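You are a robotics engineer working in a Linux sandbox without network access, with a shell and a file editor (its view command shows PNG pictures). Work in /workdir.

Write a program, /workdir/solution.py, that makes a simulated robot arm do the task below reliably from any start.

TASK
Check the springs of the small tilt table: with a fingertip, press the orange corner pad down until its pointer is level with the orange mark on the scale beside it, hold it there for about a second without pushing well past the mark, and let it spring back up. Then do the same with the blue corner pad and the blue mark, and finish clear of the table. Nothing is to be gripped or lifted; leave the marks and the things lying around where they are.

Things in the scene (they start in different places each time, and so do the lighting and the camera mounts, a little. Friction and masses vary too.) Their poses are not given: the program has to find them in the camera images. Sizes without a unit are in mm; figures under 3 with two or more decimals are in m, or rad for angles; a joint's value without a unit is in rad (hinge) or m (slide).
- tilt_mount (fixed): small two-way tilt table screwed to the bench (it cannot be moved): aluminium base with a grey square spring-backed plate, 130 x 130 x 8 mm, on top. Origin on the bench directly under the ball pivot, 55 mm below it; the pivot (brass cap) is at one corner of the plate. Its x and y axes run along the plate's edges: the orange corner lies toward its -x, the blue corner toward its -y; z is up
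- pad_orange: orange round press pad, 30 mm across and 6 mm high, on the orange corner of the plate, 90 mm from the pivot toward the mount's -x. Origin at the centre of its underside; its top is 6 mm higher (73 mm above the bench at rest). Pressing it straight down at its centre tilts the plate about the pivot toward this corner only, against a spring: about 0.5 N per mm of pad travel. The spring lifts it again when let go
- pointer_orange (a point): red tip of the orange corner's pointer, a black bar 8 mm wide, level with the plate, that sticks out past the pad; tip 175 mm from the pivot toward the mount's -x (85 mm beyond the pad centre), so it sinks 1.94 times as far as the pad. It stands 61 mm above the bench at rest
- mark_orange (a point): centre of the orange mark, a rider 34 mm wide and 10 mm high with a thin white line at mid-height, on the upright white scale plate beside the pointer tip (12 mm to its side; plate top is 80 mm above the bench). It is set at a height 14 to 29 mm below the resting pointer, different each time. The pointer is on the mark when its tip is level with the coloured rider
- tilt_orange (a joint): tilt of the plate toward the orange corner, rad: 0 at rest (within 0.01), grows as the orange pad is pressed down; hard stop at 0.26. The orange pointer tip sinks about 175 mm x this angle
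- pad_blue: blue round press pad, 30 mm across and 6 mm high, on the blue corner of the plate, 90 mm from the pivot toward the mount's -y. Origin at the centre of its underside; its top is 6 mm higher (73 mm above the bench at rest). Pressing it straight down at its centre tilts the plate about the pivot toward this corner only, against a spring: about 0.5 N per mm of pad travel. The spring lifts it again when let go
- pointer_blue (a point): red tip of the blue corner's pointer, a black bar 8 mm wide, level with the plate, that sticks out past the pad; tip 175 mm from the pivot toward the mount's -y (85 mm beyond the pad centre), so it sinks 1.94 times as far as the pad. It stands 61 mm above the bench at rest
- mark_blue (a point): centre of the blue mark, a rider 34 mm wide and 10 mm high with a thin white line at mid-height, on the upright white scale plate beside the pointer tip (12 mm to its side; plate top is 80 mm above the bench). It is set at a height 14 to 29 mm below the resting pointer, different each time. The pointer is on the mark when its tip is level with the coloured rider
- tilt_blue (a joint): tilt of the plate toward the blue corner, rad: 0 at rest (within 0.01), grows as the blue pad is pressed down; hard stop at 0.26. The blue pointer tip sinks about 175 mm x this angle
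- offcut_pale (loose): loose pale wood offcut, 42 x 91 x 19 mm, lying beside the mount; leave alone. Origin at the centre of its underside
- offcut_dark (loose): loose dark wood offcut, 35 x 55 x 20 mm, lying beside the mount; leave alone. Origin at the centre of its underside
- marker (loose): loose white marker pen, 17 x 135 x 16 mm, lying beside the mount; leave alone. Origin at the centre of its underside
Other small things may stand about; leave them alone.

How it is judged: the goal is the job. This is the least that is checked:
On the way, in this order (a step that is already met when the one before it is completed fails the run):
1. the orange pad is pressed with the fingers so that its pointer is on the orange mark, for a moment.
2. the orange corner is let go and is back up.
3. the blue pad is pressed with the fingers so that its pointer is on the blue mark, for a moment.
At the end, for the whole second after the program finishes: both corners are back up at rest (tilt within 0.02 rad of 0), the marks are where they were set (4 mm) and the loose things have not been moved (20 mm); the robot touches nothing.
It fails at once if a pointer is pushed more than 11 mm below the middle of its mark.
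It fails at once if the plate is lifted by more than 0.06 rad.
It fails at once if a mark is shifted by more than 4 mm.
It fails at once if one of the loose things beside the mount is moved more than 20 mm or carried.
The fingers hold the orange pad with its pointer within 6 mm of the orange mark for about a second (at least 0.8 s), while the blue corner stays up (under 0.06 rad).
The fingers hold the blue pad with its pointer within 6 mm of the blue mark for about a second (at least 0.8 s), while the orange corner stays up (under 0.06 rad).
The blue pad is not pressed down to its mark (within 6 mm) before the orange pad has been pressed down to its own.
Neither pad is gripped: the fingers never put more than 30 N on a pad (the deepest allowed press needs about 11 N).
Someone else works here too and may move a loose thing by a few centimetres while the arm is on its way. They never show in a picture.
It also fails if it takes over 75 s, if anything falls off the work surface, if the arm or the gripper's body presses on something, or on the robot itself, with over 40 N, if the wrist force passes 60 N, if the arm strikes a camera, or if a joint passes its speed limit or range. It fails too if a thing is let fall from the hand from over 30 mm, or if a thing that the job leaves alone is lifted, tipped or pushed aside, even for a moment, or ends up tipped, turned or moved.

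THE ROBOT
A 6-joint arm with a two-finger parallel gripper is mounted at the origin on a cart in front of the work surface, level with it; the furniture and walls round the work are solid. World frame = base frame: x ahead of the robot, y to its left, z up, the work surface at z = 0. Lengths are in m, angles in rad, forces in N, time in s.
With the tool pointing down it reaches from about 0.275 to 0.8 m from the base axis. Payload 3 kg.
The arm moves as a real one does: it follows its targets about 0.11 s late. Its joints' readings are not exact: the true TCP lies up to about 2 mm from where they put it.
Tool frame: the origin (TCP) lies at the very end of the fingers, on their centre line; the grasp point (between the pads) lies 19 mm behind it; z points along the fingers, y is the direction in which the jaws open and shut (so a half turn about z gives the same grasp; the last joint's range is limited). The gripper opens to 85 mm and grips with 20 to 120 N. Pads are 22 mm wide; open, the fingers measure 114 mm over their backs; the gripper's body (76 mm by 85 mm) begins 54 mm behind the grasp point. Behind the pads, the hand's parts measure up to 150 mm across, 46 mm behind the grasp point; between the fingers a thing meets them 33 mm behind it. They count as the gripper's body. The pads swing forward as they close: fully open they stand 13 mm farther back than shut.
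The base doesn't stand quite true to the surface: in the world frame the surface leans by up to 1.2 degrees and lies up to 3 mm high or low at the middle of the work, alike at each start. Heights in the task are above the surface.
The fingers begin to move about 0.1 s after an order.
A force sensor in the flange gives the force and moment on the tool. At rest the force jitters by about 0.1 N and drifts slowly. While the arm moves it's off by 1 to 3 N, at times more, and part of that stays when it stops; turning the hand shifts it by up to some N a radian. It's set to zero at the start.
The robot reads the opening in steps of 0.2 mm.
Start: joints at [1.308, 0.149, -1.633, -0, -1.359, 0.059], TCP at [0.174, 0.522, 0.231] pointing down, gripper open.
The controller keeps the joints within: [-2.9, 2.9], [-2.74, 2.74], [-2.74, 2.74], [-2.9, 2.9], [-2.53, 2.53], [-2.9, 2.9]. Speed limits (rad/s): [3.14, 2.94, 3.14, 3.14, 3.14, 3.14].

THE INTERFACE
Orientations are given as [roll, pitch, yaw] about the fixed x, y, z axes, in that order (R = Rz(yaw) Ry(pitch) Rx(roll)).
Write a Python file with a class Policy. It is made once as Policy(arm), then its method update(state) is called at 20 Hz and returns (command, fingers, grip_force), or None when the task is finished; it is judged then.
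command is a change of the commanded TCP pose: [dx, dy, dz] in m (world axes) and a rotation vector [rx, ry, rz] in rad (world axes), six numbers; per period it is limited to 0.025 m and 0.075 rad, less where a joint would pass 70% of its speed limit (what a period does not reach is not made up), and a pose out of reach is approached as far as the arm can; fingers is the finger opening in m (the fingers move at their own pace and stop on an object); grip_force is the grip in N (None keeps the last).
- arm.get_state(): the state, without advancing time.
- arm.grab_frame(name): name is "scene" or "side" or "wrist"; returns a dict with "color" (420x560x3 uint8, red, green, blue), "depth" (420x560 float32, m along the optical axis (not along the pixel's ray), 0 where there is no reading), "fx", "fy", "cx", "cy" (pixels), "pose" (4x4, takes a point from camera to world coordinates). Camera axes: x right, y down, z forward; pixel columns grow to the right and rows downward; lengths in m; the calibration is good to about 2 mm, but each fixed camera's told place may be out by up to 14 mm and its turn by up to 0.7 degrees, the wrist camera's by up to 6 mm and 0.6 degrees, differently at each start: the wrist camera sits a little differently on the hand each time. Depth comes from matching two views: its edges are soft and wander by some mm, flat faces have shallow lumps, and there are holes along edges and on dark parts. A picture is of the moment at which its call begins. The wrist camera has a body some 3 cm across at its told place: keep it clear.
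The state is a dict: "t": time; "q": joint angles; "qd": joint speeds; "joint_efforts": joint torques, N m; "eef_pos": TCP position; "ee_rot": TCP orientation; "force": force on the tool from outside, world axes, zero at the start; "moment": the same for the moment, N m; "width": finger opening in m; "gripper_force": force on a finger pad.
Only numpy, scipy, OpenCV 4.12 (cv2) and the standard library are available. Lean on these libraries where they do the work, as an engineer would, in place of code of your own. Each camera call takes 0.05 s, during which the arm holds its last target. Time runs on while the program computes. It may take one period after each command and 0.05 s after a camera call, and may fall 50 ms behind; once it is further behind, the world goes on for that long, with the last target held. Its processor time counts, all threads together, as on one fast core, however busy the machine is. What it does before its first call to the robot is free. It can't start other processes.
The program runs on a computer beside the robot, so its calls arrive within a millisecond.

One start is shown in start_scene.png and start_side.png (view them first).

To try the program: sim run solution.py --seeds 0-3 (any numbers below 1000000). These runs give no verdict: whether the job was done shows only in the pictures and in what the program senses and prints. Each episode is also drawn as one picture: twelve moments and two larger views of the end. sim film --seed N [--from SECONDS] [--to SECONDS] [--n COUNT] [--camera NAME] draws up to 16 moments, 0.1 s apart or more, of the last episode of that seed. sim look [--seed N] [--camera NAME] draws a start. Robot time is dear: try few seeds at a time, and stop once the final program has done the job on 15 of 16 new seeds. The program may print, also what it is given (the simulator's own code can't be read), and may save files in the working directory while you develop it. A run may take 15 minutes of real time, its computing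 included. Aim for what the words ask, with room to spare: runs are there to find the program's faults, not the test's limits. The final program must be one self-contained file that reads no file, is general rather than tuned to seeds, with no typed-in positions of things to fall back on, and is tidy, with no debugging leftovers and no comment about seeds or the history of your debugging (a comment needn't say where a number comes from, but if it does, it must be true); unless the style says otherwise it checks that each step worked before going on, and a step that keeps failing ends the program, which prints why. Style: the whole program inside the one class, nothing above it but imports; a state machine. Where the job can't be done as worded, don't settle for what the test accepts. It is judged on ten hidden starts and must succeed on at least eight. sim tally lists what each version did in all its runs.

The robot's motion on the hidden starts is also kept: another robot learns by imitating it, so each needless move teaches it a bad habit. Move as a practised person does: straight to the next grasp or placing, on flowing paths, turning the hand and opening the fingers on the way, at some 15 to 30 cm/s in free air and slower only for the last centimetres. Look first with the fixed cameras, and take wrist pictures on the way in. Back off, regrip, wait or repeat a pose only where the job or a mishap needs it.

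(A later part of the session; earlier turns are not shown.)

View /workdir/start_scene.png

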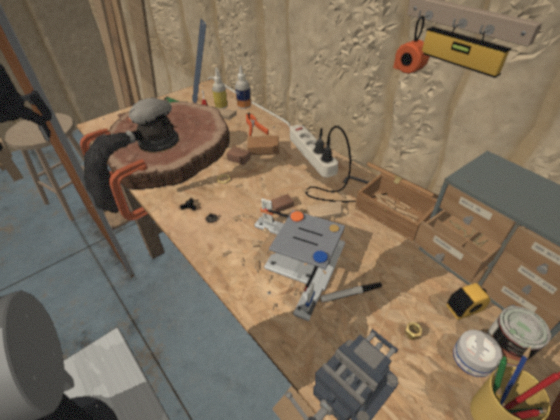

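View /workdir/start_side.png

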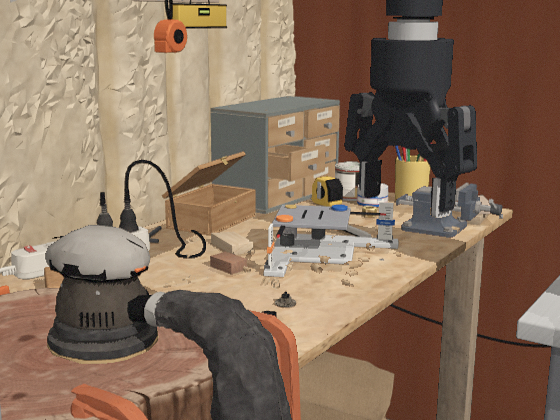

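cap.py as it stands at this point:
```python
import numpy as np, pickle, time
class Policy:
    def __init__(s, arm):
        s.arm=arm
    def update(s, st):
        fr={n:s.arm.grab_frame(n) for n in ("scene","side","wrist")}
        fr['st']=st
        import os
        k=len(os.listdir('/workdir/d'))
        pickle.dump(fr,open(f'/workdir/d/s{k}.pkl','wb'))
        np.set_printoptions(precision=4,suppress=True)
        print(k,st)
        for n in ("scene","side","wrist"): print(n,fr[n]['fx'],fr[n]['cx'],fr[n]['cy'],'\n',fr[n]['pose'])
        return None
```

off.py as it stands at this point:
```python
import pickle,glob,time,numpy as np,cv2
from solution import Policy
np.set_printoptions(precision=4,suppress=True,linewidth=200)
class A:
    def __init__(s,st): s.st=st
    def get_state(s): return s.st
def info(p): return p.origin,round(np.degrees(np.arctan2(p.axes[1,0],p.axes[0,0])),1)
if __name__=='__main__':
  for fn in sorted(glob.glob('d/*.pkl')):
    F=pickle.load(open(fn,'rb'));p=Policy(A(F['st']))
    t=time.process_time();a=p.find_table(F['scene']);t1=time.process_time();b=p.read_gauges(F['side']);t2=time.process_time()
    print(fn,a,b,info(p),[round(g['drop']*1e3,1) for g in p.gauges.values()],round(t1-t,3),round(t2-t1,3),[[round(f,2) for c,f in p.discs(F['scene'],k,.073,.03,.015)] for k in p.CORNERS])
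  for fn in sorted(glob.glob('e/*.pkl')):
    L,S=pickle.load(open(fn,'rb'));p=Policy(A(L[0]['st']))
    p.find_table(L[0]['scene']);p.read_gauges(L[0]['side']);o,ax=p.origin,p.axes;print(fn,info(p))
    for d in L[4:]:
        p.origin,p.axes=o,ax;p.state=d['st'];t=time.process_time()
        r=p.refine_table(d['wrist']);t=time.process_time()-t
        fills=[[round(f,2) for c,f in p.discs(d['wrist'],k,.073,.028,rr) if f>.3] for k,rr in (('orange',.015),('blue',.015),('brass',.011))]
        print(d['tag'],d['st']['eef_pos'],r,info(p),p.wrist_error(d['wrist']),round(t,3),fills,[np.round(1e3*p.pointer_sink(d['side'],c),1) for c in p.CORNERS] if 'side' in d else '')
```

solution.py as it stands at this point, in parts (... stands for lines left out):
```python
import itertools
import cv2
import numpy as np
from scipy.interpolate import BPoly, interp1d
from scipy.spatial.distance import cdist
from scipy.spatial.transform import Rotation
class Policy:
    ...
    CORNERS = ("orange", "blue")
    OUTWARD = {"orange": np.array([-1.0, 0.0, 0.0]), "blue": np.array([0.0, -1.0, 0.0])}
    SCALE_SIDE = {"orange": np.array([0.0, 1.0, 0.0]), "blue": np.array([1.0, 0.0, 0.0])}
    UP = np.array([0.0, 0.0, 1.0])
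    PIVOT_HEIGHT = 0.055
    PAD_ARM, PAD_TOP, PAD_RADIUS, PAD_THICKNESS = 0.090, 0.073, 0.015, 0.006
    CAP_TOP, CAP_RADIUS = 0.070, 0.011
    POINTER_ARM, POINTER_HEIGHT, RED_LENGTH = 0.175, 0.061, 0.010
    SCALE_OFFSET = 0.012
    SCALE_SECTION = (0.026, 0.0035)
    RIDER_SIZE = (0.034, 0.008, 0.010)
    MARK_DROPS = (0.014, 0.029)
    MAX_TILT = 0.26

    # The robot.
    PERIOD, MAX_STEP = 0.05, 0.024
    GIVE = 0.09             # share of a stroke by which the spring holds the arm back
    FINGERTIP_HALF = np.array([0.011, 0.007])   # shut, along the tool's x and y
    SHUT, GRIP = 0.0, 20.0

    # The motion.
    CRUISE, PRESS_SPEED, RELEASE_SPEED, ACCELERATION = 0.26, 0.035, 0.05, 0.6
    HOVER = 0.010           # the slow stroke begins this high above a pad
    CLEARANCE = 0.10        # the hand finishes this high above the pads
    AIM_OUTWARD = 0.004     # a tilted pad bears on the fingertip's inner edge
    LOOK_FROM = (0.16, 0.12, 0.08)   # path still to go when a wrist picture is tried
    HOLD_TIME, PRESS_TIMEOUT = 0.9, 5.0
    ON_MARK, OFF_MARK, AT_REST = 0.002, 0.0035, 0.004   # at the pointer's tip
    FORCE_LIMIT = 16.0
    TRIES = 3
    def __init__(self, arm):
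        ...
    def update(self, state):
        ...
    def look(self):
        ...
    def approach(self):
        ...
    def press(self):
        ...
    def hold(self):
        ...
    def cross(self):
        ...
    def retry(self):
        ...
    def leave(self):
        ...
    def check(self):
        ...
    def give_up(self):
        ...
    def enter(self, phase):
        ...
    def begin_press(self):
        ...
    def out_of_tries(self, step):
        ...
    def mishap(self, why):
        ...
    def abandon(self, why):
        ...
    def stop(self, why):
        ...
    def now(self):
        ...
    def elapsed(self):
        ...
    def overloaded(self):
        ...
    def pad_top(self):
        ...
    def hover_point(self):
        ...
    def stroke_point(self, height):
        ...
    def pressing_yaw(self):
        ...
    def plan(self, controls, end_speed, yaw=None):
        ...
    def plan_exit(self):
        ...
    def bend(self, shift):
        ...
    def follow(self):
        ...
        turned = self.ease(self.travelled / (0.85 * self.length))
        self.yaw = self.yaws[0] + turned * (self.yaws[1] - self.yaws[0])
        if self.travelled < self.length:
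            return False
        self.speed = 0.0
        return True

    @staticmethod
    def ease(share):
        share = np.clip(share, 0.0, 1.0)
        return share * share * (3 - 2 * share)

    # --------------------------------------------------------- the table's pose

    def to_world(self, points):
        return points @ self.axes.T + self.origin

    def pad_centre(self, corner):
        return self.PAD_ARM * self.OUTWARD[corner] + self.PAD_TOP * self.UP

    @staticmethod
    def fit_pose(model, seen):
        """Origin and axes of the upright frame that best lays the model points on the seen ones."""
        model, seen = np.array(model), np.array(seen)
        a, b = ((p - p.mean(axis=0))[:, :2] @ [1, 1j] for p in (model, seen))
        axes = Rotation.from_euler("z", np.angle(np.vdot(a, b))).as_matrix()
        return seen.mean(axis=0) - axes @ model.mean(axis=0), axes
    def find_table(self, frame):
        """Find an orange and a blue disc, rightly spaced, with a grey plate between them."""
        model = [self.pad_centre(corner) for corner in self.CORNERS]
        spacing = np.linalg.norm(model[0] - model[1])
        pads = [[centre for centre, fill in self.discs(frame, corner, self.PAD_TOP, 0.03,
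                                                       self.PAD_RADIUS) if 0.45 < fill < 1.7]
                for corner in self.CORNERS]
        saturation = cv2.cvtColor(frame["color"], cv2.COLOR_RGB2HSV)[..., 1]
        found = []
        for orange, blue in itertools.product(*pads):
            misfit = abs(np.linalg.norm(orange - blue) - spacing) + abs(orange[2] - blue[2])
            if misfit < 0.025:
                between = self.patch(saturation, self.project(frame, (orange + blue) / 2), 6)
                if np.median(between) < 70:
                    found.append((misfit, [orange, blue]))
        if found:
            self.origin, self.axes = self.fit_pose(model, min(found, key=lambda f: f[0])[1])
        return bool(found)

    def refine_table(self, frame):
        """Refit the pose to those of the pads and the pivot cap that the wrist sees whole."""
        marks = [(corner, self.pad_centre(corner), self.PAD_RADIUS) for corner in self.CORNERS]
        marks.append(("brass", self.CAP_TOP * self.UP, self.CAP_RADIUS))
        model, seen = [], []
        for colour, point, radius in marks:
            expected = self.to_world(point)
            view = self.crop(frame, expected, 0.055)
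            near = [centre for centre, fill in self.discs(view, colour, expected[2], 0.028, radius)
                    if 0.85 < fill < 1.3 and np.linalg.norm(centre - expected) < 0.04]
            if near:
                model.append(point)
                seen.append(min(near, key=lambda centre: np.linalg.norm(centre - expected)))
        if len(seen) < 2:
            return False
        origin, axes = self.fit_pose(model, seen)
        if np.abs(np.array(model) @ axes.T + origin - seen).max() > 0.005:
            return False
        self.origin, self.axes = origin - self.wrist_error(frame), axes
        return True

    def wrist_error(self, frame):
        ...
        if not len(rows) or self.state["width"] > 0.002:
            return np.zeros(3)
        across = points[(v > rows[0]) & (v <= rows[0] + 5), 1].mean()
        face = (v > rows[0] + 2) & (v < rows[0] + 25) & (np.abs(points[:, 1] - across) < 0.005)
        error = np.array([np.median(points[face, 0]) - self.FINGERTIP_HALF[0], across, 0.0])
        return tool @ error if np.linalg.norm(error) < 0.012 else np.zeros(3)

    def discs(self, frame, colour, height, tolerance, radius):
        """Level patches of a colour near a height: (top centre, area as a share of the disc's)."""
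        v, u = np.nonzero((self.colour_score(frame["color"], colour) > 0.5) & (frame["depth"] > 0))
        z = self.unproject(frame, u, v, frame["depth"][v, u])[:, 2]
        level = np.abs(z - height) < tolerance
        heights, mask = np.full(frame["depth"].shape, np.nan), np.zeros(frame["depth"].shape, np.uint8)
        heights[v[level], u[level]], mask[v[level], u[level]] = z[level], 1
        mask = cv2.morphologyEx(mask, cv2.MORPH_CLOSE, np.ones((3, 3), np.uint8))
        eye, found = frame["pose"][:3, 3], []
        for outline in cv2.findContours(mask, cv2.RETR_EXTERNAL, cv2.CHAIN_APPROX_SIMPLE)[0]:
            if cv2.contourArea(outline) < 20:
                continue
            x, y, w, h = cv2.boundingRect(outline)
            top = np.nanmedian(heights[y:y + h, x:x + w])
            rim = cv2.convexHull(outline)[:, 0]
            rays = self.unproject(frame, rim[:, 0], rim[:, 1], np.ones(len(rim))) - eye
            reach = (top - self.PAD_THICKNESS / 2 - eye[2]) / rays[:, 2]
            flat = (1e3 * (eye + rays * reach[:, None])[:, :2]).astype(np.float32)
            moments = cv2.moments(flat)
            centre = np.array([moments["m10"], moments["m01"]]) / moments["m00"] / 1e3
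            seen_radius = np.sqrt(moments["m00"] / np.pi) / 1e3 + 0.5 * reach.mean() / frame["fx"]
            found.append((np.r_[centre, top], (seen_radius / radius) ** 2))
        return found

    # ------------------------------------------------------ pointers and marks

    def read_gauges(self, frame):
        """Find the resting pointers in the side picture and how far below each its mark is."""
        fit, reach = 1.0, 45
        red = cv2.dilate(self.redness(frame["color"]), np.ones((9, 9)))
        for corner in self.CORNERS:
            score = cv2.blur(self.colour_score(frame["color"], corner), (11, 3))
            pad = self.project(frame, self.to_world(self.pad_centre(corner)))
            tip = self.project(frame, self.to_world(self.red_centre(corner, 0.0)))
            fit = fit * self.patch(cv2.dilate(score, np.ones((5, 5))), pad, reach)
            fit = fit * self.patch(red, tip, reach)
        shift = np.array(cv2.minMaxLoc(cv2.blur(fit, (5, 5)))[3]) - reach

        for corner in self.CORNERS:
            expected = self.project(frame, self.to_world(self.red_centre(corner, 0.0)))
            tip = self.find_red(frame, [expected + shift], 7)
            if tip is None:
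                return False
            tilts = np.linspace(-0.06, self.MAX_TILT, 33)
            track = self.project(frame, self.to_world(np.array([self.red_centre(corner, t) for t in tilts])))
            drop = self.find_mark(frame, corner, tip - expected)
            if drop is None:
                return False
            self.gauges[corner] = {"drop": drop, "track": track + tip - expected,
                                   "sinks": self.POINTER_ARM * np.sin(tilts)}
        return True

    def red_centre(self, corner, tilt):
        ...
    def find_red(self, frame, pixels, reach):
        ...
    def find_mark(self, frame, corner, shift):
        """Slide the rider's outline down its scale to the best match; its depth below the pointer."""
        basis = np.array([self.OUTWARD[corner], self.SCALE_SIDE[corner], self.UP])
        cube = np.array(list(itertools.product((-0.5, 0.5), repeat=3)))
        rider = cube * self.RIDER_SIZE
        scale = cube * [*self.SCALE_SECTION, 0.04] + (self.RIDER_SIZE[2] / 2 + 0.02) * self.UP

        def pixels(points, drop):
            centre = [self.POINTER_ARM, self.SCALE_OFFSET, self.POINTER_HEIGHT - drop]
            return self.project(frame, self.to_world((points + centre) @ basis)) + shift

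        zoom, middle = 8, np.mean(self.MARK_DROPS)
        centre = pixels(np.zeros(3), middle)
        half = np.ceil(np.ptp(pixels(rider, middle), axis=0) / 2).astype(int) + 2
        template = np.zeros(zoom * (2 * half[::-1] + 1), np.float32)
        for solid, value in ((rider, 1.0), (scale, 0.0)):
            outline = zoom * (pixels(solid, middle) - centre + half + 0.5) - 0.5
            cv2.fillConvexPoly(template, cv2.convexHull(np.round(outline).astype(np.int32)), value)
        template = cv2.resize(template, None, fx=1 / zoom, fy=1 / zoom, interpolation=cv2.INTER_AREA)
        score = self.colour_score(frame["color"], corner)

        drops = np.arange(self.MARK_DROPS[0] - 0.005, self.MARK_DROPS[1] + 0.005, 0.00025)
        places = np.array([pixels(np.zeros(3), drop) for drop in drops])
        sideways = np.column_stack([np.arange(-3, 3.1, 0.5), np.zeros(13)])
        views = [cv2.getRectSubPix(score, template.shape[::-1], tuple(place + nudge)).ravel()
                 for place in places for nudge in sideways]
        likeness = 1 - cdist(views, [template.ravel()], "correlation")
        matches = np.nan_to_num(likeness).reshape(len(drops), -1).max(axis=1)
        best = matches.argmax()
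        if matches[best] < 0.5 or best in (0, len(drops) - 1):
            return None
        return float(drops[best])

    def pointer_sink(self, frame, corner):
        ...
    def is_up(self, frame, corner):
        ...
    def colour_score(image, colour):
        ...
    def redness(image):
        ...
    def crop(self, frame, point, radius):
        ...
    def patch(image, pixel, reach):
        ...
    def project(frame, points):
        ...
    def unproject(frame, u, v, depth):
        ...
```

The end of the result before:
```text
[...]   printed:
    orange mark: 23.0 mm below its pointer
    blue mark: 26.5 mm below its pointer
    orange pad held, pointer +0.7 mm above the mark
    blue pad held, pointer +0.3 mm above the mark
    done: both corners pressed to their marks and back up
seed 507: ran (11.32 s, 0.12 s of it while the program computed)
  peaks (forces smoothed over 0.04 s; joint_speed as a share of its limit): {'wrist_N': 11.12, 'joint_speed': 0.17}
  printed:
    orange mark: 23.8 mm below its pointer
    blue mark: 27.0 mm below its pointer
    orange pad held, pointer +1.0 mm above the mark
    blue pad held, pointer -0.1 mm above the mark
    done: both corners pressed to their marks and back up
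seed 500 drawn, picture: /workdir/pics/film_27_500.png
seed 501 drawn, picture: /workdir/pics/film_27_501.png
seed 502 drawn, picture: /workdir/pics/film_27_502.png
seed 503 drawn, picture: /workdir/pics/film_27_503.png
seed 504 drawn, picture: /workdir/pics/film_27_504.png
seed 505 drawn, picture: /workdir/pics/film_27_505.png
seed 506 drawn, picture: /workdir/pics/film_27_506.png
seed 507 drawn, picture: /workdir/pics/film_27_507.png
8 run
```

```bash
cd /workdir; sim run solution.py --seeds 508-515 | grep -v -e drawn -e printed; sim film --seed 502 --from 2.6 --to 9.4 --n 16 --camera side; sim tally
```

```text
seed 508: ran (10.9 s, 0.05 s of it while the program computed)
  peaks (forces smoothed over 0.04 s; joint_speed as a share of its limit): {'wrist_N': 7.15, 'joint_speed': 0.17}
    orange mark: 16.0 mm below its pointer
    blue mark: 19.8 mm below its pointer
    orange pad held, pointer +0.7 mm above the mark
    blue pad held, pointer +0.3 mm above the mark
    done: both corners pressed to their marks and back up
seed 509: ran (1.76 s, 0.06 s of it while the program computed)
  peaks (forces smoothed over 0.04 s; joint_speed as a share of its limit): {'wrist_N': 0.02, 'joint_speed': 0.0}
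    stopped: the side camera does not show both pointers and marks
seed 510: ran (11.47 s, 0.17 s of it while the program computed)
  peaks (forces smoothed over 0.04 s; joint_speed as a share of its limit): {'wrist_N': 8.78, 'joint_speed': 0.18}
    orange mark: 17.0 mm below its pointer
    blue mark: 28.8 mm below its pointer
    orange pad held, pointer +0.7 mm above the mark
    blue pad held, pointer -0.0 mm above the mark
    done: both corners pressed to their marks and back up
seed 511: ran (11.32 s, 0.17 s of it while the program computed)
  peaks (forces smoothed over 0.04 s; joint_speed as a share of its limit): {'wrist_N': 12.43, 'joint_speed': 0.2}
    orange mark: 27.8 mm below its pointer
    blue mark: 27.8 mm below its pointer
    orange pad held, pointer +1.3 mm above the mark
    blue pad held, pointer +0.3 mm above the mark
    done: both corners pressed to their marks and back up
seed 512: ran (10.95 s)
  peaks (forces smoothed over 0.04 s; joint_speed as a share of its limit): {'wrist_N': 12.77, 'joint_speed': 0.16}
    orange mark: 26.3 mm below its pointer
    blue mark: 20.0 mm below its pointer
    orange pad held, pointer -0.0 mm above the mark
    blue pad held, pointer +0.1 mm above the mark
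    done: both corners pressed to their marks and back up
seed 513: ran (10.75 s)
  peaks (forces smoothed over 0.04 s; joint_speed as a share of its limit): {'wrist_N': 13.42, 'joint_speed': 0.16}
    orange mark: 28.5 mm below its pointer
    blue mark: 22.0 mm below its pointer
    orange pad held, pointer +0.3 mm above the mark
    blue pad held, pointer +0.3 mm above the mark
    done: both corners pressed to their marks and back up
seed 514: ran (11.03 s, 0.08 s of it while the program computed)
  peaks (forces smoothed over 0.04 s; joint_speed as a share of its limit): {'wrist_N': 8.54, 'joint_speed': 0.27}
    orange mark: 21.8 mm below its pointer
    blue mark: 19.3 mm below its pointer
    orange pad held, pointer +1.1 mm above the mark
    blue pad held, pointer +0.2 mm above the mark
    done: both corners pressed to their marks and back up
seed 515: ran (1.82 s, 0.12 s of it while the program computed)
  peaks (forces smoothed over 0.04 s; joint_speed as a share of its limit): {'wrist_N': 0.03, 'joint_speed': 0.0}
    stopped: the side camera does not show both pointers and marks
8 run
picture: /workdir/pics/part_0_502.png
version 1, cap.py: 6 runs, on seeds 0-5; peak wrist force 0 N, highest fall 0 mm, largest shift of a thing to be left alone 0 mm
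version 2, ex.py: 2 runs, on seeds 0-1; peak wrist force 7 N, highest fall 0 mm, largest shift of a thing to be left alone 0 mm
version 3, dev.py: 3 runs, on seeds 10-11,15; peak wrist force 14 N, highest fall 0 mm, largest shift of a thing to be left alone 0 mm
version 4, dev.py: 4 runs, on seeds 10-13; peak wrist force 13 N, highest fall 0 mm, largest shift of a thing to be left alone 0 mm
version 5, dev.py: 3 runs, on seeds 13,15,18; peak wrist force 13 N, highest fall 0 mm, largest shift of a thing to be left alone 0 mm
version 6, fault.py: 1 runs, on seeds 2; peak wrist force 8 N, highest fall 0 mm, largest shift of a thing to be left alone 0 mm
version 7, solution.py as it stands: 16 runs, on seeds 500-515; peak wrist force 13 N, highest fall 0 mm, largest shift of a thing to be left alone 0 mm
```

```bash
cd /workdir; sim run cap.py --seeds 509 | grep -o '^    [0-9]* {' ; sim run cap.py --seeds 515 | grep -o '^    [0-9]* {'; cat > f.py <<'E'
from off import *
rows=[]
for k in (6,7):
    F=pickle.load(open(f'd/s{k}.pkl','rb'));p=Policy(A(F['st']))
    print(p.find_table(F['scene']),info(p),p.read_gauges(F['side']),p.gauges.keys())
    r=[]
    for n in('scene','side'):
        f=F[n];im=f['color'][:,:,::-1].copy()
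        c=p.project(f,p.to_world(np.array([-.045,-.045,.05]))).astype(int)
        im=cv2.resize(im[c[1]-70:c[1]+70,c[0]-110:c[0]+110],None,fx=4,fy=4,interpolation=cv2.INTER_NEAREST)
        for cc in p.CORNERS:
            for q in (p.pad_centre(cc),p.red_centre(cc,0)): cv2.circle(im,tuple(((p.project(f,p.to_world(q))-c+[110,70])*4).astype(int)),3,(0,255,0),-1)
        r.append(im)
    rows.append(np.hstack(r))
cv2.imwrite('o.png',np.vstack(rows))
E
python3 f.py
```

View /workdir/o.png

View /workdir/pics/part_0_502.png

```text
    6 {
    7 {
True (array([ 0.5873,  0.1798, -0.0164]), np.float64(-81.7)) False dict_keys(['orange'])
True (array([ 0.5867,  0.095 , -0.0073]), np.float64(-93.5)) False dict_keys(['orange'])
```

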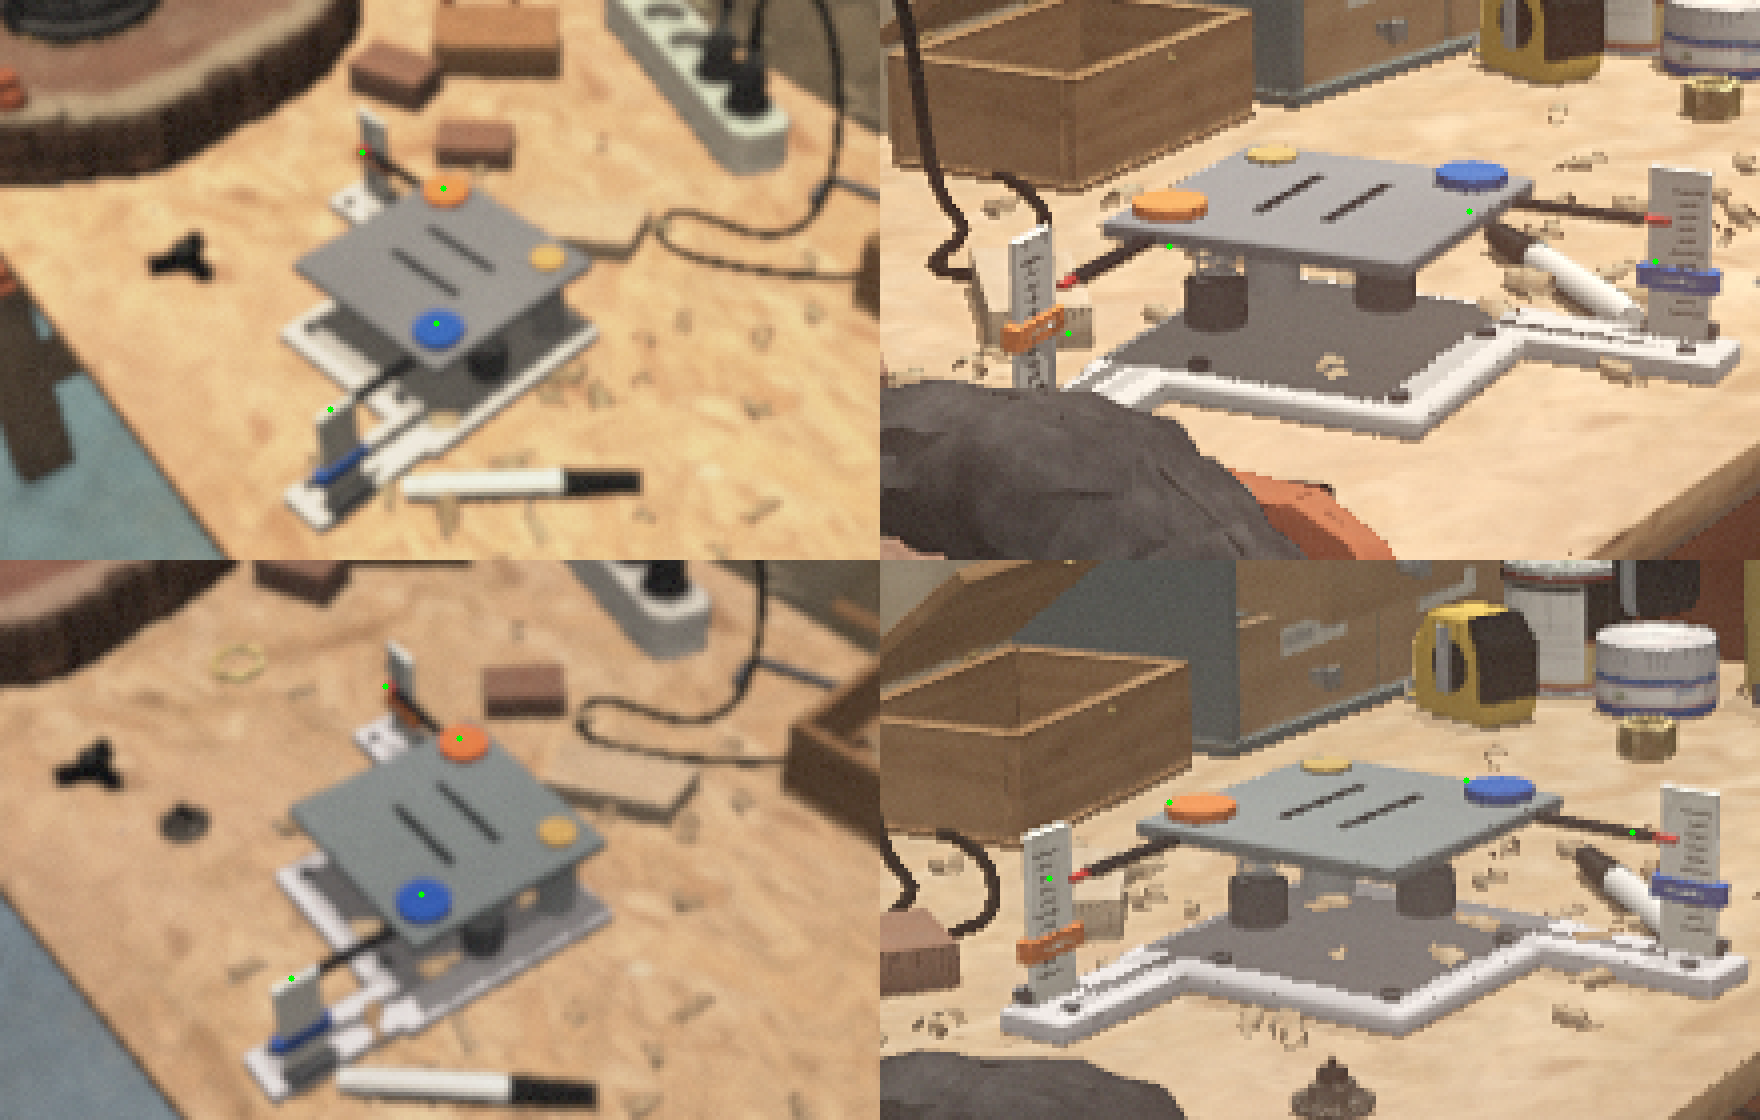

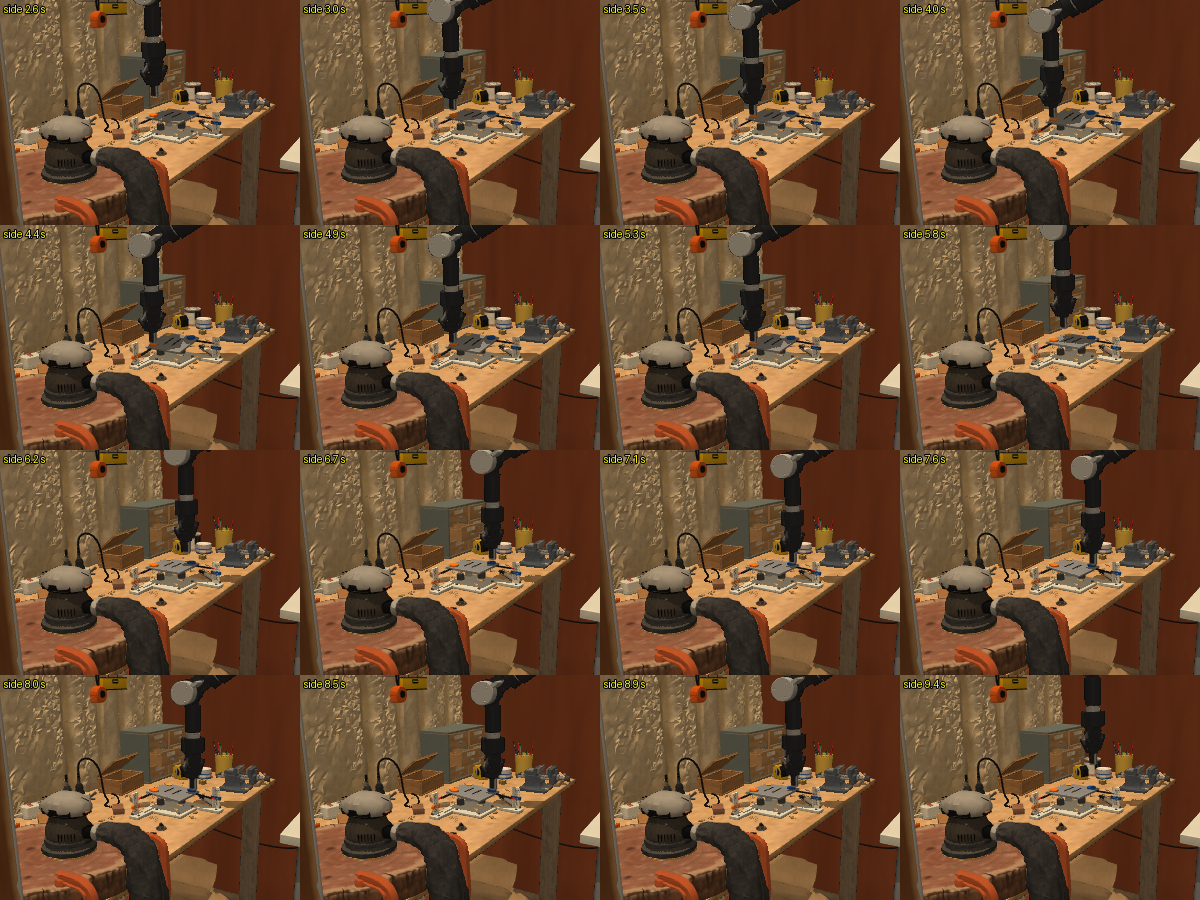

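```bash
cd /workdir; cp solution.py old.py; python3 - <<'E'
s=open('solution.py').read()
def rep(a,b):
    global s
    assert s.count(a)==1,a
    s=s.replace(a,b)
a=s.index('    @staticmethod\n    def colour_score');b=s.index('    @staticmethod\n    def redness')
s=s[:a]+'''    def tint(self, image, colour):
        """How strongly each pixel leans to this colour, in light or in shade."""
        more, less = (image[..., channel].astype(np.float32) for channel in self.CHANNELS[colour])
        return np.maximum(more - less, 0) / (more + less + 20)

'''+s[b:]
rep('''    # The robot.
''','''    # Each colour: the RGB channels it has more and less of, and the least tint of a lit disc.
    CHANNELS = {"orange": (0, 1), "blue": (2, 0), "brass": (0, 2)}
    LEAST_TINT = {"orange": 0.175, "blue": 0.2, "brass": 0.21}

    # The robot.
''')
rep('''        v, u = np.nonzero((self.colour_score(frame["color"], colour) > 0.5) & (frame["depth"] > 0))
''','''        coloured = self.tint(frame["color"], colour) > self.LEAST_TINT[colour]
        v, u = np.nonzero(coloured & (frame["depth"] > 0))
''')
rep('''score = cv2.blur(self.colour_score(frame["color"], corner), (11, 3))''','''score = cv2.blur(self.tint(frame["color"], corner) ** 2, (11, 3))''')
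rep('''        score = self.colour_score(frame["color"], corner)

''','\n')
rep('''        sideways = np''','''        # The rider covers over a third of these places, so their upper tint is its own.
        tint = self.tint(frame["color"], corner)
        own = np.percentile([self.patch(tint, place, 1) for place in places], 85)
        score = np.clip(tint, 0.4 * own, 0.85 * own)
        sideways = np''')
open('solution.py','w').write(s)
E
cat > st.py <<'E'
import pickle,glob,numpy as np,sys,importlib,warnings
from off import A
P=importlib.import_module(sys.argv[1]).Policy
rng=np.random.default_rng(0)
data=[]
for fn in sorted(glob.glob('d/*.pkl')):
    F=pickle.load(open(fn,'rb'));data.append((fn,F['st'],F['scene'],F['side'],None,[]))
for fn in sorted(glob.glob('r/*.pkl')):
    log,fr,*_=pickle.load(open(fn,'rb'));data.append((fn,log[0][2],fr[0][4],fr[1][4],[x for x in fr if x[0]=='wrist'][0],[x for x in fr if x[1]=='HOLD'][::6]))
def alt(f):
    g=rng.uniform(.92,1.08,3)*rng.uniform(.75,1.15);h=rng.uniform(0,.12)
    im=f['color']*g*(1-h)+h*np.array([200,180,160])+rng.normal(0,2,f['color'].shape)
    return dict(f,color=np.clip(im,0,255).astype('u1'))
for fn,st,sc,sd,w,H in data:
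    p=P(A(st));p.find_table(sc);ok=p.read_gauges(sd);o,ax=p.origin,p.axes;g0=dict(p.gauges)
    print(fn,ok,[round(g['drop']*1e3,1) for g in p.gauges.values()],end=' ')
    fs=fg=fw=fp=0;D=[];O=[];W=[];K=[]
    for i in range(20):
        if not p.find_table(alt(sc)): fs+=1
        else: O.append(np.linalg.norm(p.origin-o))
        p.origin,p.axes=o,ax
        if p.read_gauges(alt(sd)): D.append([g['drop']*1e3 for g in p.gauges.values()])
        else: fg+=1
        if w:
            p.state=w[3]
            if p.refine_table(alt(w[4])): W.append(p.origin*1e3)
            else: fw+=1
            for x in H:
                k=p.pointer_sink(alt(x[4]),x[2])
                if k is None: fp+=1
                else: K.append(abs(k-p.pointer_sink(x[4],x[2]))*1e3)
    print('fails',fs,fg,fw,fp,'scene %.1f'%(max(O)*1e3),'drop',np.min(D,0).round(1) if D else '',np.max(D,0).round(1) if D else '',np.ptp(W,axis=0).round(1) if W else '',round(max(K),1) if K else '')
E
export OPENBLAS_NUM_THREADS=1; python3 st.py old > a.txt & python3 st.py solution; wait; echo; cat a.txt
```

```text
d/s0.pkl True [24.3, 16.3] fails 1 0 0 0 scene 2.0 drop [24.  16.3] [24.3 16.3]  
d/s1.pkl True [18.8, 24.3] fails 0 0 0 0 scene 0.8 drop [18.5 24.3] [18.8 24.3]  
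d/s2.pkl True [23.5, 28.5] fails 1 0 0 0 scene 0.9 drop [23.5 28.3] [23.5 28.5]  
d/s3.pkl True [24.5, 28.0] fails 0 0 0 0 scene 0.8 drop [24.5 27.8] [24.8 28.3]  
d/s4.pkl True [21.3, 22.5] fails 4 0 0 0 scene 2.2 drop [21.  22.3] [21.3 22.5]  
d/s5.pkl True [19.0, 20.5] fails 6 0 0 0 scene 1.5 drop [19.  20.5] [19.3 20.8]  
d/s6.pkl True [18.3, 27.0] fails 5 0 0 0 scene 1.6 drop [18.  26.8] [18.5 27. ]  
d/s7.pkl True [29.0, 24.0] fails 0 0 0 0 scene 0.6 drop [28.3 24. ] [29.3 24.3]  
r/549_264.pkl True [27.3, 15.8] fails 1 0 0 0 scene 1.1 drop [27.3 15.8] [27.5 16. ] [0.3 0.9 0.2] 0.2
r/573_186.pkl True [28.3, 15.3] fails 0 0 0 0 scene 0.5 drop [27.8 15.3] [28.5 15.3] [0.1 0.7 0.4] 0.2
r/581_226.pkl True [24.8, 25.0] fails 0 0 0 0 scene 3.2 drop [24.8 24.8] [25. 25.] [0.1 0.2 0. ] 0.2

d/s0.pkl True [24.3, 16.3] fails 1 0 0 0 scene 1.9 drop [24. 16.] [24.5 16.3]  
d/s1.pkl True [18.8, 24.3] fails 0 0 0 0 scene 1.2 drop [18.8 24.3] [18.8 24.3]  
d/s2.pkl True [23.5, 28.5] fails 1 0 0 0 scene 0.7 drop [23.5 28.3] [23.5 28.5]  
d/s3.pkl True [24.5, 28.0] fails 0 0 0 0 scene 0.6 drop [24.3 27.8] [24.8 28. ]  
d/s4.pkl True [21.3, 22.5] fails 4 0 0 0 scene 2.1 drop [21.  22.3] [21.3 22.5]  
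d/s5.pkl True [19.3, 20.5] fails 6 0 0 0 scene 1.6 drop [19.  20.5] [19.3 20.8]  
d/s6.pkl False [18.3] fails 5 20 0 0 scene 1.6 drop    
d/s7.pkl False [28.0] fails 0 15 0 0 scene 0.7 drop [27.8 24. ] [28.3 24. ]  
r/549_264.pkl True [27.3, 15.8] fails 1 0 0 0 scene 1.4 drop [27.3 15.8] [27.5 16. ] [0.3 0.8 0.2] 0.2
r/573_186.pkl True [28.8, 15.3] fails 0 0 0 0 scene 0.5 drop [28.5 15.3] [28.8 15.3] [0.1 0.7 0.4] 0.2
r/581_226.pkl True [24.8, 25.0] fails 1 0 0 0 scene 3.4 drop [24.8 24.8] [25.8 25. ] [0.1 0.2 0. ] 0.2
```

```bash
cd /workdir; python3 - <<'E'
s=open('solution.py').read()
def rep(a,b):
    global s
    assert s.count(a)==1,a
    s=s.replace(a,b)
a=s.index('    def discs(');b=s.index('    # ------------------------------------------------------ pointers')
s=s[:a]+'''    def discs(self, frame, colour, height, tolerance, radius):
        """Level patches of a colour near a height: (top centre, area as a share of the disc's)."""
        tint = self.tint(frame["color"], colour)
        v, u = np.nonzero((tint > self.TINT_LEVELS[0]) & (frame["depth"] > 0))
        z = self.unproject(frame, u, v, frame["depth"][v, u])[:, 2]
        heights = np.full(tint.shape, np.nan)
        heights[v, u] = np.where(np.abs(z - height) < tolerance, z, np.nan)
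        found = []
        for level in self.TINT_LEVELS:
            mask = ((tint > level) & np.isfinite(heights)).astype(np.uint8)
            for outline in cv2.findContours(mask, cv2.RETR_EXTERNAL, cv2.CHAIN_APPROX_SIMPLE)[0]:
                if cv2.contourArea(outline) >= 20:
                    x, y, w, h = cv2.boundingRect(outline)
                    top = np.nanmedian(heights[y:y + h, x:x + w])
                    centre, size = self.measure_disc(frame, cv2.convexHull(outline)[:, 0], top)
                    found.append((centre, (size / radius) ** 2))
        return found

    def measure_disc(self, frame, rim, top):
        """Top centre and radius of a level disc, from the pixels of its rim."""
        eye = frame["pose"][:3, 3]
        rays = self.unproject(frame, rim[:, 0], rim[:, 1], np.ones(len(rim))) - eye
        depths = (top - self.PAD_THICKNESS / 2 - eye[2]) / rays[:, 2]
        moments = cv2.moments((1e3 * (eye + rays * depths[:, None])[:, :2]).astype(np.float32))
        centre = np.array([moments["m10"], moments["m01"]]) / moments["m00"] / 1e3
        half_pixel = 0.5 * depths.mean() / frame["fx"]
        return np.r_[centre, top], np.sqrt(moments["m00"] / np.pi) / 1e3 + half_pixel

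'''+s[b:]
rep('''    # Each colour: the RGB channels it has more and less of, and the least tint of a lit disc.
''','''    # The RGB channels that each colour has more and less of. The lighting varies,
    # so discs are cut out at several levels of tint.
''')
rep('''    LEAST_TINT = {"orange": 0.175, "blue": 0.2, "brass": 0.21}''','''    TINT_LEVELS = (0.13, 0.17, 0.21, 0.26)''')
a=s.index('        pads = [[centre for');b=s.index('        if found:\n')
s=s[:a]+'''        pads = [[disc for disc in self.discs(frame, corner, self.PAD_TOP, 0.035, self.PAD_RADIUS)
                 if 0.45 < disc[1] < 1.7] for corner in self.CORNERS]
        saturation = cv2.cvtColor(frame["color"], cv2.COLOR_RGB2HSV)[..., 1]
        found = []
        for (orange, orange_fill), (blue, blue_fill) in itertools.product(*pads):
            misfit = abs(np.linalg.norm(orange - blue) - spacing) + abs(orange[2] - blue[2])
            if misfit < 0.025:
                between = self.patch(saturation, self.project(frame, (orange + blue) / 2), 6)
                if np.median(between) < 80:
                    misfit += 0.01 * (abs(orange_fill - 1) + abs(blue_fill - 1))
                    found.append((misfit, [orange, blue]))
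'''+s[b:]
rep('''            near = [centre for centre, fill in self.discs(view, colour, expected[2], 0.028, radius)
                    if 0.85 < fill < 1.3 and np.linalg.norm(centre - expected) < 0.04]
''','''            near = [(centre, fill) for centre, fill in self.discs(view, colour, expected[2], 0.035, radius)
                    if 0.85 < fill < 1.3 and np.linalg.norm(centre - expected) < 0.04]
''')
rep('''seen.append(min(near, key=lambda centre: np.linalg.norm(centre - expected)))''','''seen.append(min(near, key=lambda disc: abs(disc[1] - 1))[0])''')
open('solution.py','w').write(s)
E
python3 st.py solution;  python3 off.py | sed 's/np.float64//g' | cut -c1-125 | grep -v -e press -e low
```

```text
d/s0.pkl True [24.3, 16.3] fails 0 0 0 0 scene 1.2 drop [24.  16.3] [24.3 16.3]  
d/s1.pkl True [18.8, 24.3] fails 0 0 0 0 scene 0.7 drop [18.5 24.3] [18.8 24.3]  
d/s2.pkl True [23.5, 28.5] fails 0 0 0 0 scene 0.7 drop [23.5 28.3] [23.5 28.5]  
d/s3.pkl True [24.5, 28.0] fails 0 0 0 0 scene 0.8 drop [24.5 27.8] [24.8 28. ]  
d/s4.pkl True [21.3, 22.5] fails 0 0 0 0 scene 1.5 drop [21.  22.3] [21.3 22.5]  
d/s5.pkl True [19.0, 20.5] fails 0 0 0 0 scene 1.1 drop [19.  20.5] [19.3 20.8]  
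d/s6.pkl True [18.0, 27.0] fails 0 0 0 0 scene 1.3 drop [17.8 26.8] [18.3 27. ]  
d/s7.pkl True [29.0, 24.0] fails 0 0 0 0 scene 0.5 drop [28.3 24. ] [29.3 24.3]  
r/549_264.pkl True [27.3, 15.8] fails 0 0 0 0 scene 1.0 drop [27.3 15.8] [27.5 16. ] [0.3 0.8 0.2] 0.2
r/573_186.pkl True [27.8, 15.3] fails 0 0 0 0 scene 0.5 drop [27.5 15.3] [28.5 15.3] [0.2 0.3 0. ] 0.2
r/581_226.pkl True [25.0, 24.8] fails 0 0 0 0 scene 2.5 drop [25.  24.8] [25.3 25. ] [0.1 0.1 0. ] 0.2
d/s0.pkl True True (array([ 0.5518,  0.0571, -0.0068]), (-96.4)) [24.3, 16.3] 0.02 0.074 [[(0.47), (1.25), (1.22), (4.65), (2
d/s1.pkl True True (array([ 0.5581,  0.05  , -0.0118]), (-85.3)) [18.8, 24.3] 0.013 0.066 [[(0.57), (1.57), (0.8), (1.3), (3.
d/s2.pkl True True (array([0.5806, 0.0319, 0.0057]), (-85.5)) [23.5, 28.5] 0.015 0.066 [[(0.28), (1.11), (1.75), (0.51), (1.1
d/s3.pkl True True (array([ 0.5779,  0.0012, -0.0067]), (-77.1)) [24.5, 28.0] 0.019 0.071 [[(0.98), (0.8), (0.39), (0.72), (1
d/s4.pkl True True (array([ 0.5496,  0.1207, -0.0007]), (-89.7)) [21.3, 22.5] 0.021 0.072 [[(1.01), (0.99), (1.2), (11.36), (
d/s5.pkl True True (array([ 0.5531,  0.1016, -0.0045]), (-83.9)) [19.0, 20.5] 0.013 0.067 [[(0.75), (1.73), (1.16), (1.28), (
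d/s6.pkl True True (array([ 0.5876,  0.1813, -0.0168]), (-81.3)) [18.0, 27.0] 0.022 0.111 [[(0.8), (1.03), (24.26), (2.61), (
d/s7.pkl True True (array([ 0.5866,  0.0952, -0.0076]), (-93.3)) [29.0, 24.0] 0.028 0.087 [[(1.07), (3.97), (1.03), (3.76), (
e/124.pkl (array([0.5806, 0.0319, 0.0057]), (-85.5))
mv [0.3619 0.3326 0.2036] False (array([0.5806, 0.0319, 0.0057]), (-85.5)) [-0.0018 -0.0012 -0.    ] 0.001 [[(0.39), (0.38), 
mv [0.4405 0.2481 0.19  ] True (array([ 0.5832,  0.0348, -0.0036]), (-85.3)) [-0.0021 -0.0009 -0.    ] 0.003 [[(0.4), (1.1), 
mv [0.51   0.1782 0.1795] True (array([ 0.583 ,  0.0345, -0.0023]), (-85.4)) [-0.0022 -0.0005 -0.    ] 0.004 [[(1.03), (1.02)
mv [0.5585 0.1336 0.1708] True (array([ 0.5832,  0.0347, -0.0017]), (-85.2)) [-0.0022 -0.0001 -0.    ] 0.004 [[(1.03), (1.02)
high [0.5727 0.1203 0.1686] True (array([ 0.5824,  0.0344, -0.0007]), (-85.5)) [-0.0022  0.0001 -0.    ] 0.004 [[(1.04), (1.0
mid [0.5725 0.1202 0.1184] True (array([ 0.5826,  0.0337, -0.0008]), (-85.5)) [-0.0022 -0.0001  0.    ] 0.005 [[(1.05), (1.03
high [0.4993 0.032  0.1323] True (array([ 0.5828,  0.0347, -0.0005]), (-85.2)) [-0.0022  0.0001 -0.    ] 0.006 [[(1.04), (1.0
mid [0.4923 0.028  0.112 ] True (array([ 0.5828,  0.0348, -0.0005]), (-85.3)) [-0.0022 -0.0002 -0.    ] 0.006 [[(1.04), (1.04
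e/92.pkl (array([ 0.5779,  0.0012, -0.0067]), (-77.1))
mv [0.3541 0.3171 0.1966] False (array([ 0.5779,  0.0012, -0.0067]), (-77.1)) [-0.0049  0.0031 -0.    ] 0.001 [[(7.67), (4.06
mv [0.4292 0.226  0.1813] True (array([ 0.5723, -0.0006, -0.0033]), (-77.2)) [-0.0038  0.0038 -0.    ] 0.003 [[(1.13), (0.48)
mv [0.4959 0.1505 0.1689] True (array([ 0.5715, -0.0003, -0.0025]), (-77.3)) [-0.003   0.0043 -0.    ] 0.004 [[(0.52), (1.06)
mv [0.5424 0.102  0.1589] True (array([ 0.5714, -0.0004, -0.0015]), (-77.5)) [-0.0027  0.005   0.    ] 0.004 [[(0.51), (1.04)
high [0.5558 0.0874 0.1563] True (array([ 0.5712, -0.    , -0.0015]), (-77.5)) [-0.0025  0.0048  0.    ] 0.004 [[(0.51), (1.0
mid [0.5507 0.0933 0.1121] True (array([ 0.5713, -0.0005, -0.0014]), (-78.2)) [-0.0024  0.0049  0.    ] 0.005 [[(0.52), (0.97
high [ 0.4885 -0.0212  0.1275] True (array([ 0.5715,  0.0007, -0.0015]), (-77.2)) [-0.0026  0.005  -0.    ] 0.005 [[(0.51), (
mid [ 0.4822 -0.01    0.1123] True (array([ 0.5718,  0.001 , -0.0016]), (-77.1)) [-0.0024  0.0046 -0.    ] 0.006 [[(0.52), (1
```

```bash
cd /workdir; awk 'length>110' solution.py; F='grep -v -e drawn -e printed'; sim run solution.py --seeds 509 | $F; sim run solution.py --seeds 515 | $F; sim run solution.py --seeds 700-707 | $F
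```

```text
seed 509: ran (10.35 s)
  peaks (forces smoothed over 0.04 s; joint_speed as a share of its limit): {'wrist_N': 7.61, 'joint_speed': 0.17}
    orange mark: 18.0 mm below its pointer
    blue mark: 27.0 mm below its pointer
    orange pad held, pointer +1.0 mm above the mark
    blue pad held, pointer +0.2 mm above the mark
    done: both corners pressed to their marks and back up
1 run
seed 515: ran (11.2 s)
  peaks (forces smoothed over 0.04 s; joint_speed as a share of its limit): {'wrist_N': 13.09, 'joint_speed': 0.17}
    orange mark: 29.0 mm below its pointer
    blue mark: 24.0 mm below its pointer
    orange pad held, pointer +1.2 mm above the mark
    blue pad held, pointer -0.0 mm above the mark
    done: both corners pressed to their marks and back up
1 run
seed 700: ran (11.62 s, 0.07 s of it while the program computed)
  peaks (forces smoothed over 0.04 s; joint_speed as a share of its limit): {'wrist_N': 8.3, 'joint_speed': 0.17}
    orange mark: 16.0 mm below its pointer
    blue mark: 27.8 mm below its pointer
    orange pad held, pointer +0.7 mm above the mark
    blue pad held, pointer -0.3 mm above the mark
    done: both corners pressed to their marks and back up
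seed 701: ran (10.82 s, 0.12 s of it while the program computed)
  peaks (forces smoothed over 0.04 s; joint_speed as a share of its limit): {'wrist_N': 7.63, 'joint_speed': 0.15}
    orange mark: 17.5 mm below its pointer
    blue mark: 20.0 mm below its pointer
    orange pad held, pointer +0.8 mm above the mark
    blue pad held, pointer +0.5 mm above the mark
    done: both corners pressed to their marks and back up
seed 702: ran (10.92 s, 0.12 s of it while the program computed)
  peaks (forces smoothed over 0.04 s; joint_speed as a share of its limit): {'wrist_N': 7.14, 'joint_speed': 0.17}
    orange mark: 16.5 mm below its pointer
    blue mark: 24.0 mm below its pointer
    orange pad held, pointer +0.3 mm above the mark
    blue pad held, pointer +0.5 mm above the mark
    done: both corners pressed to their marks and back up
seed 703: ran (11.01 s, 0.11 s of it while the program computed)
  peaks (forces smoothed over 0.04 s; joint_speed as a share of its limit): {'wrist_N': 8.09, 'joint_speed': 0.16}
    orange mark: 17.8 mm below its pointer
    blue mark: 19.0 mm below its pointer
    orange pad held, pointer +0.8 mm above the mark
    blue pad held, pointer +0.4 mm above the mark
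    done: both corners pressed to their marks and back up
seed 704: ran (10.65 s)
  peaks (forces smoothed over 0.04 s; joint_speed as a share of its limit): {'wrist_N': 12.29, 'joint_speed': 0.16}
    orange mark: 24.5 mm below its pointer
    blue mark: 18.5 mm below its pointer
    orange pad held, pointer +0.7 mm above the mark
    blue pad held, pointer +0.6 mm above the mark
    done: both corners pressed to their marks and back up
seed 705: ran (11.15 s)
  peaks (forces smoothed over 0.04 s; joint_speed as a share of its limit): {'wrist_N': 7.52, 'joint_speed': 0.16}
    orange mark: 17.0 mm below its pointer
    blue mark: 16.8 mm below its pointer
    orange pad held, pointer +0.6 mm above the mark
    blue pad held, pointer +0.2 mm above the mark
    done: both corners pressed to their marks and back up
seed 706: ran (11.34 s, 0.09 s of it while the program computed)
  peaks (forces smoothed over 0.04 s; joint_speed as a share of its limit): {'wrist_N': 9.4, 'joint_speed': 0.17}
    orange mark: 20.8 mm below its pointer
    blue mark: 23.8 mm below its pointer
    orange pad held, pointer -0.0 mm above the mark
    blue pad held, pointer +0.3 mm above the mark
    done: both corners pressed to their marks and back up
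seed 707: ran (10.47 s, 0.07 s of it while the program computed)
  peaks (forces smoothed over 0.04 s; joint_speed as a share of its limit): {'wrist_N': 11.13, 'joint_speed': 0.16}
    orange mark: 24.8 mm below its pointer
    blue mark: 21.5 mm below its pointer
    orange pad held, pointer +0.4 mm above the mark
    blue pad held, pointer +0.2 mm above the mark
    done: both corners pressed to their marks and back up
8 run
```

```bash
cd /workdir; sim run solution.py --seeds 708-715 | grep -v -e printed; sim tally | tail -1; cp $(ls -t pics/film_*_712.png | head -1) o.png
```

View /workdir/o.png

```text
seed 708: ran (11.42 s, 0.23 s of it while the program computed)
  peaks (forces smoothed over 0.04 s; joint_speed as a share of its limit): {'wrist_N': 11.64, 'joint_speed': 0.19}
    orange mark: 26.5 mm below its pointer
    blue mark: 25.5 mm below its pointer
    orange pad held, pointer +0.6 mm above the mark
    blue pad held, pointer -0.1 mm above the mark
    done: both corners pressed to their marks and back up
seed 709: ran (11.09 s, 0.09 s of it while the program computed)
  peaks (forces smoothed over 0.04 s; joint_speed as a share of its limit): {'wrist_N': 10.07, 'joint_speed': 0.17}
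    orange mark: 22.3 mm below its pointer
    blue mark: 22.8 mm below its pointer
    orange pad held, pointer +0.4 mm above the mark
    blue pad held, pointer +0.4 mm above the mark
    done: both corners pressed to their marks and back up
seed 710: ran (10.75 s)
  peaks (forces smoothed over 0.04 s; joint_speed as a share of its limit): {'wrist_N': 11.13, 'joint_speed': 0.16}
    orange mark: 24.5 mm below its pointer
    blue mark: 28.0 mm below its pointer
    orange pad held, pointer +1.0 mm above the mark
    blue pad held, pointer +0.6 mm above the mark
    done: both corners pressed to their marks and back up
seed 711: ran (11.06 s, 0.11 s of it while the program computed)
  peaks (forces smoothed over 0.04 s; joint_speed as a share of its limit): {'wrist_N': 10.35, 'joint_speed': 0.17}
    orange mark: 25.8 mm below its pointer
    blue mark: 26.8 mm below its pointer
    orange pad held, pointer +0.9 mm above the mark
    blue pad held, pointer +0.5 mm above the mark
    done: both corners pressed to their marks and back up
seed 712: ran (10.8 s)
  peaks (forces smoothed over 0.04 s; joint_speed as a share of its limit): {'wrist_N': 12.89, 'joint_speed': 0.16}
    orange mark: 27.3 mm below its pointer
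    blue mark: 13.5 mm below its pointer
    orange pad held, pointer +0.9 mm above the mark
    blue pad held, pointer +0.5 mm above the mark
    done: both corners pressed to their marks and back up
seed 713: ran (10.56 s, 0.06 s of it while the program computed)
  peaks (forces smoothed over 0.04 s; joint_speed as a share of its limit): {'wrist_N': 7.01, 'joint_speed': 0.17}
    orange mark: 16.8 mm below its pointer
    blue mark: 20.8 mm below its pointer
    orange pad held, pointer +0.2 mm above the mark
    blue pad held, pointer +0.4 mm above the mark
    done: both corners pressed to their marks and back up
seed 714: ran (11.1 s)
  peaks (forces smoothed over 0.04 s; joint_speed as a share of its limit): {'wrist_N': 8.95, 'joint_speed': 0.17}
    orange mark: 19.3 mm below its pointer
    blue mark: 14.5 mm below its pointer
    orange pad held, pointer +0.4 mm above the mark
    blue pad held, pointer +0.5 mm above the mark
    done: both corners pressed to their marks and back up
seed 715: ran (10.3 s, 0.05 s of it while the program computed)
  peaks (forces smoothed over 0.04 s; joint_speed as a share of its limit): {'wrist_N': 10.4, 'joint_speed': 0.16}
    orange mark: 23.8 mm below its pointer
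    blue mark: 18.8 mm below its pointer
    orange pad held, pointer +1.2 mm above the mark
    blue pad held, pointer +0.2 mm above the mark
    done: both corners pressed to their marks and back up
seed 708 drawn, picture: /workdir/pics/film_55_708.png
seed 709 drawn, picture: /workdir/pics/film_55_709.png
seed 710 drawn, picture: /workdir/pics/film_55_710.png
seed 711 drawn, picture: /workdir/pics/film_55_711.png
seed 712 drawn, picture: /workdir/pics/film_55_712.png
seed 713 drawn, picture: /workdir/pics/film_55_713.png
seed 714 drawn, picture: /workdir/pics/film_55_714.png
seed 715 drawn, picture: /workdir/pics/film_55_715.png
8 run
version 8, solution.py as it stands: 18 runs, on seeds 509,515,700-715; peak wrist force 13 N, highest fall 0 mm, largest shift of a thing to be left alone 0 mm
```

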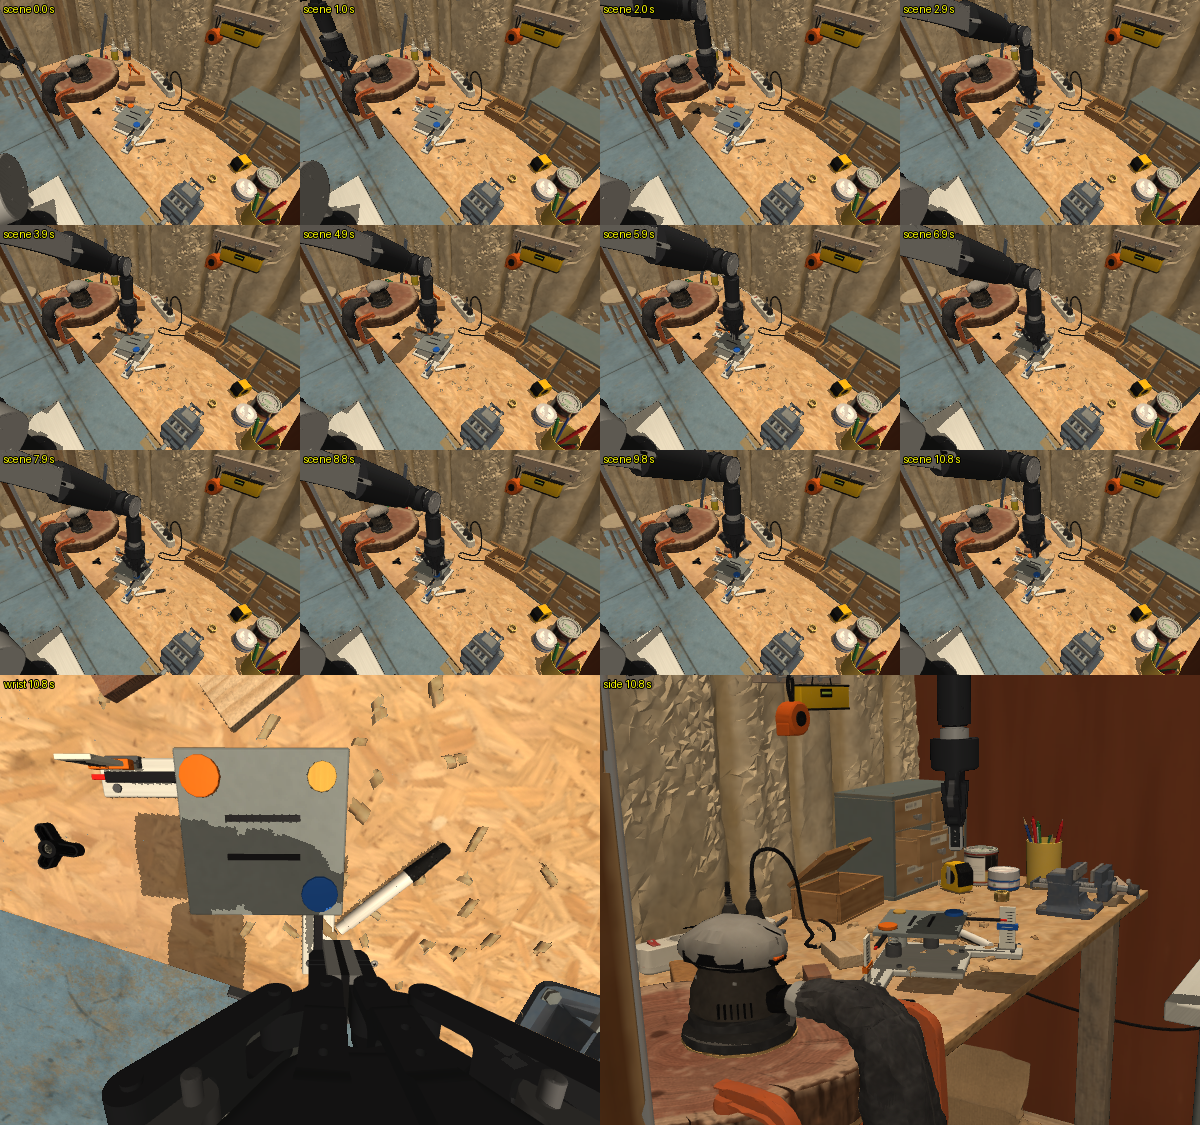

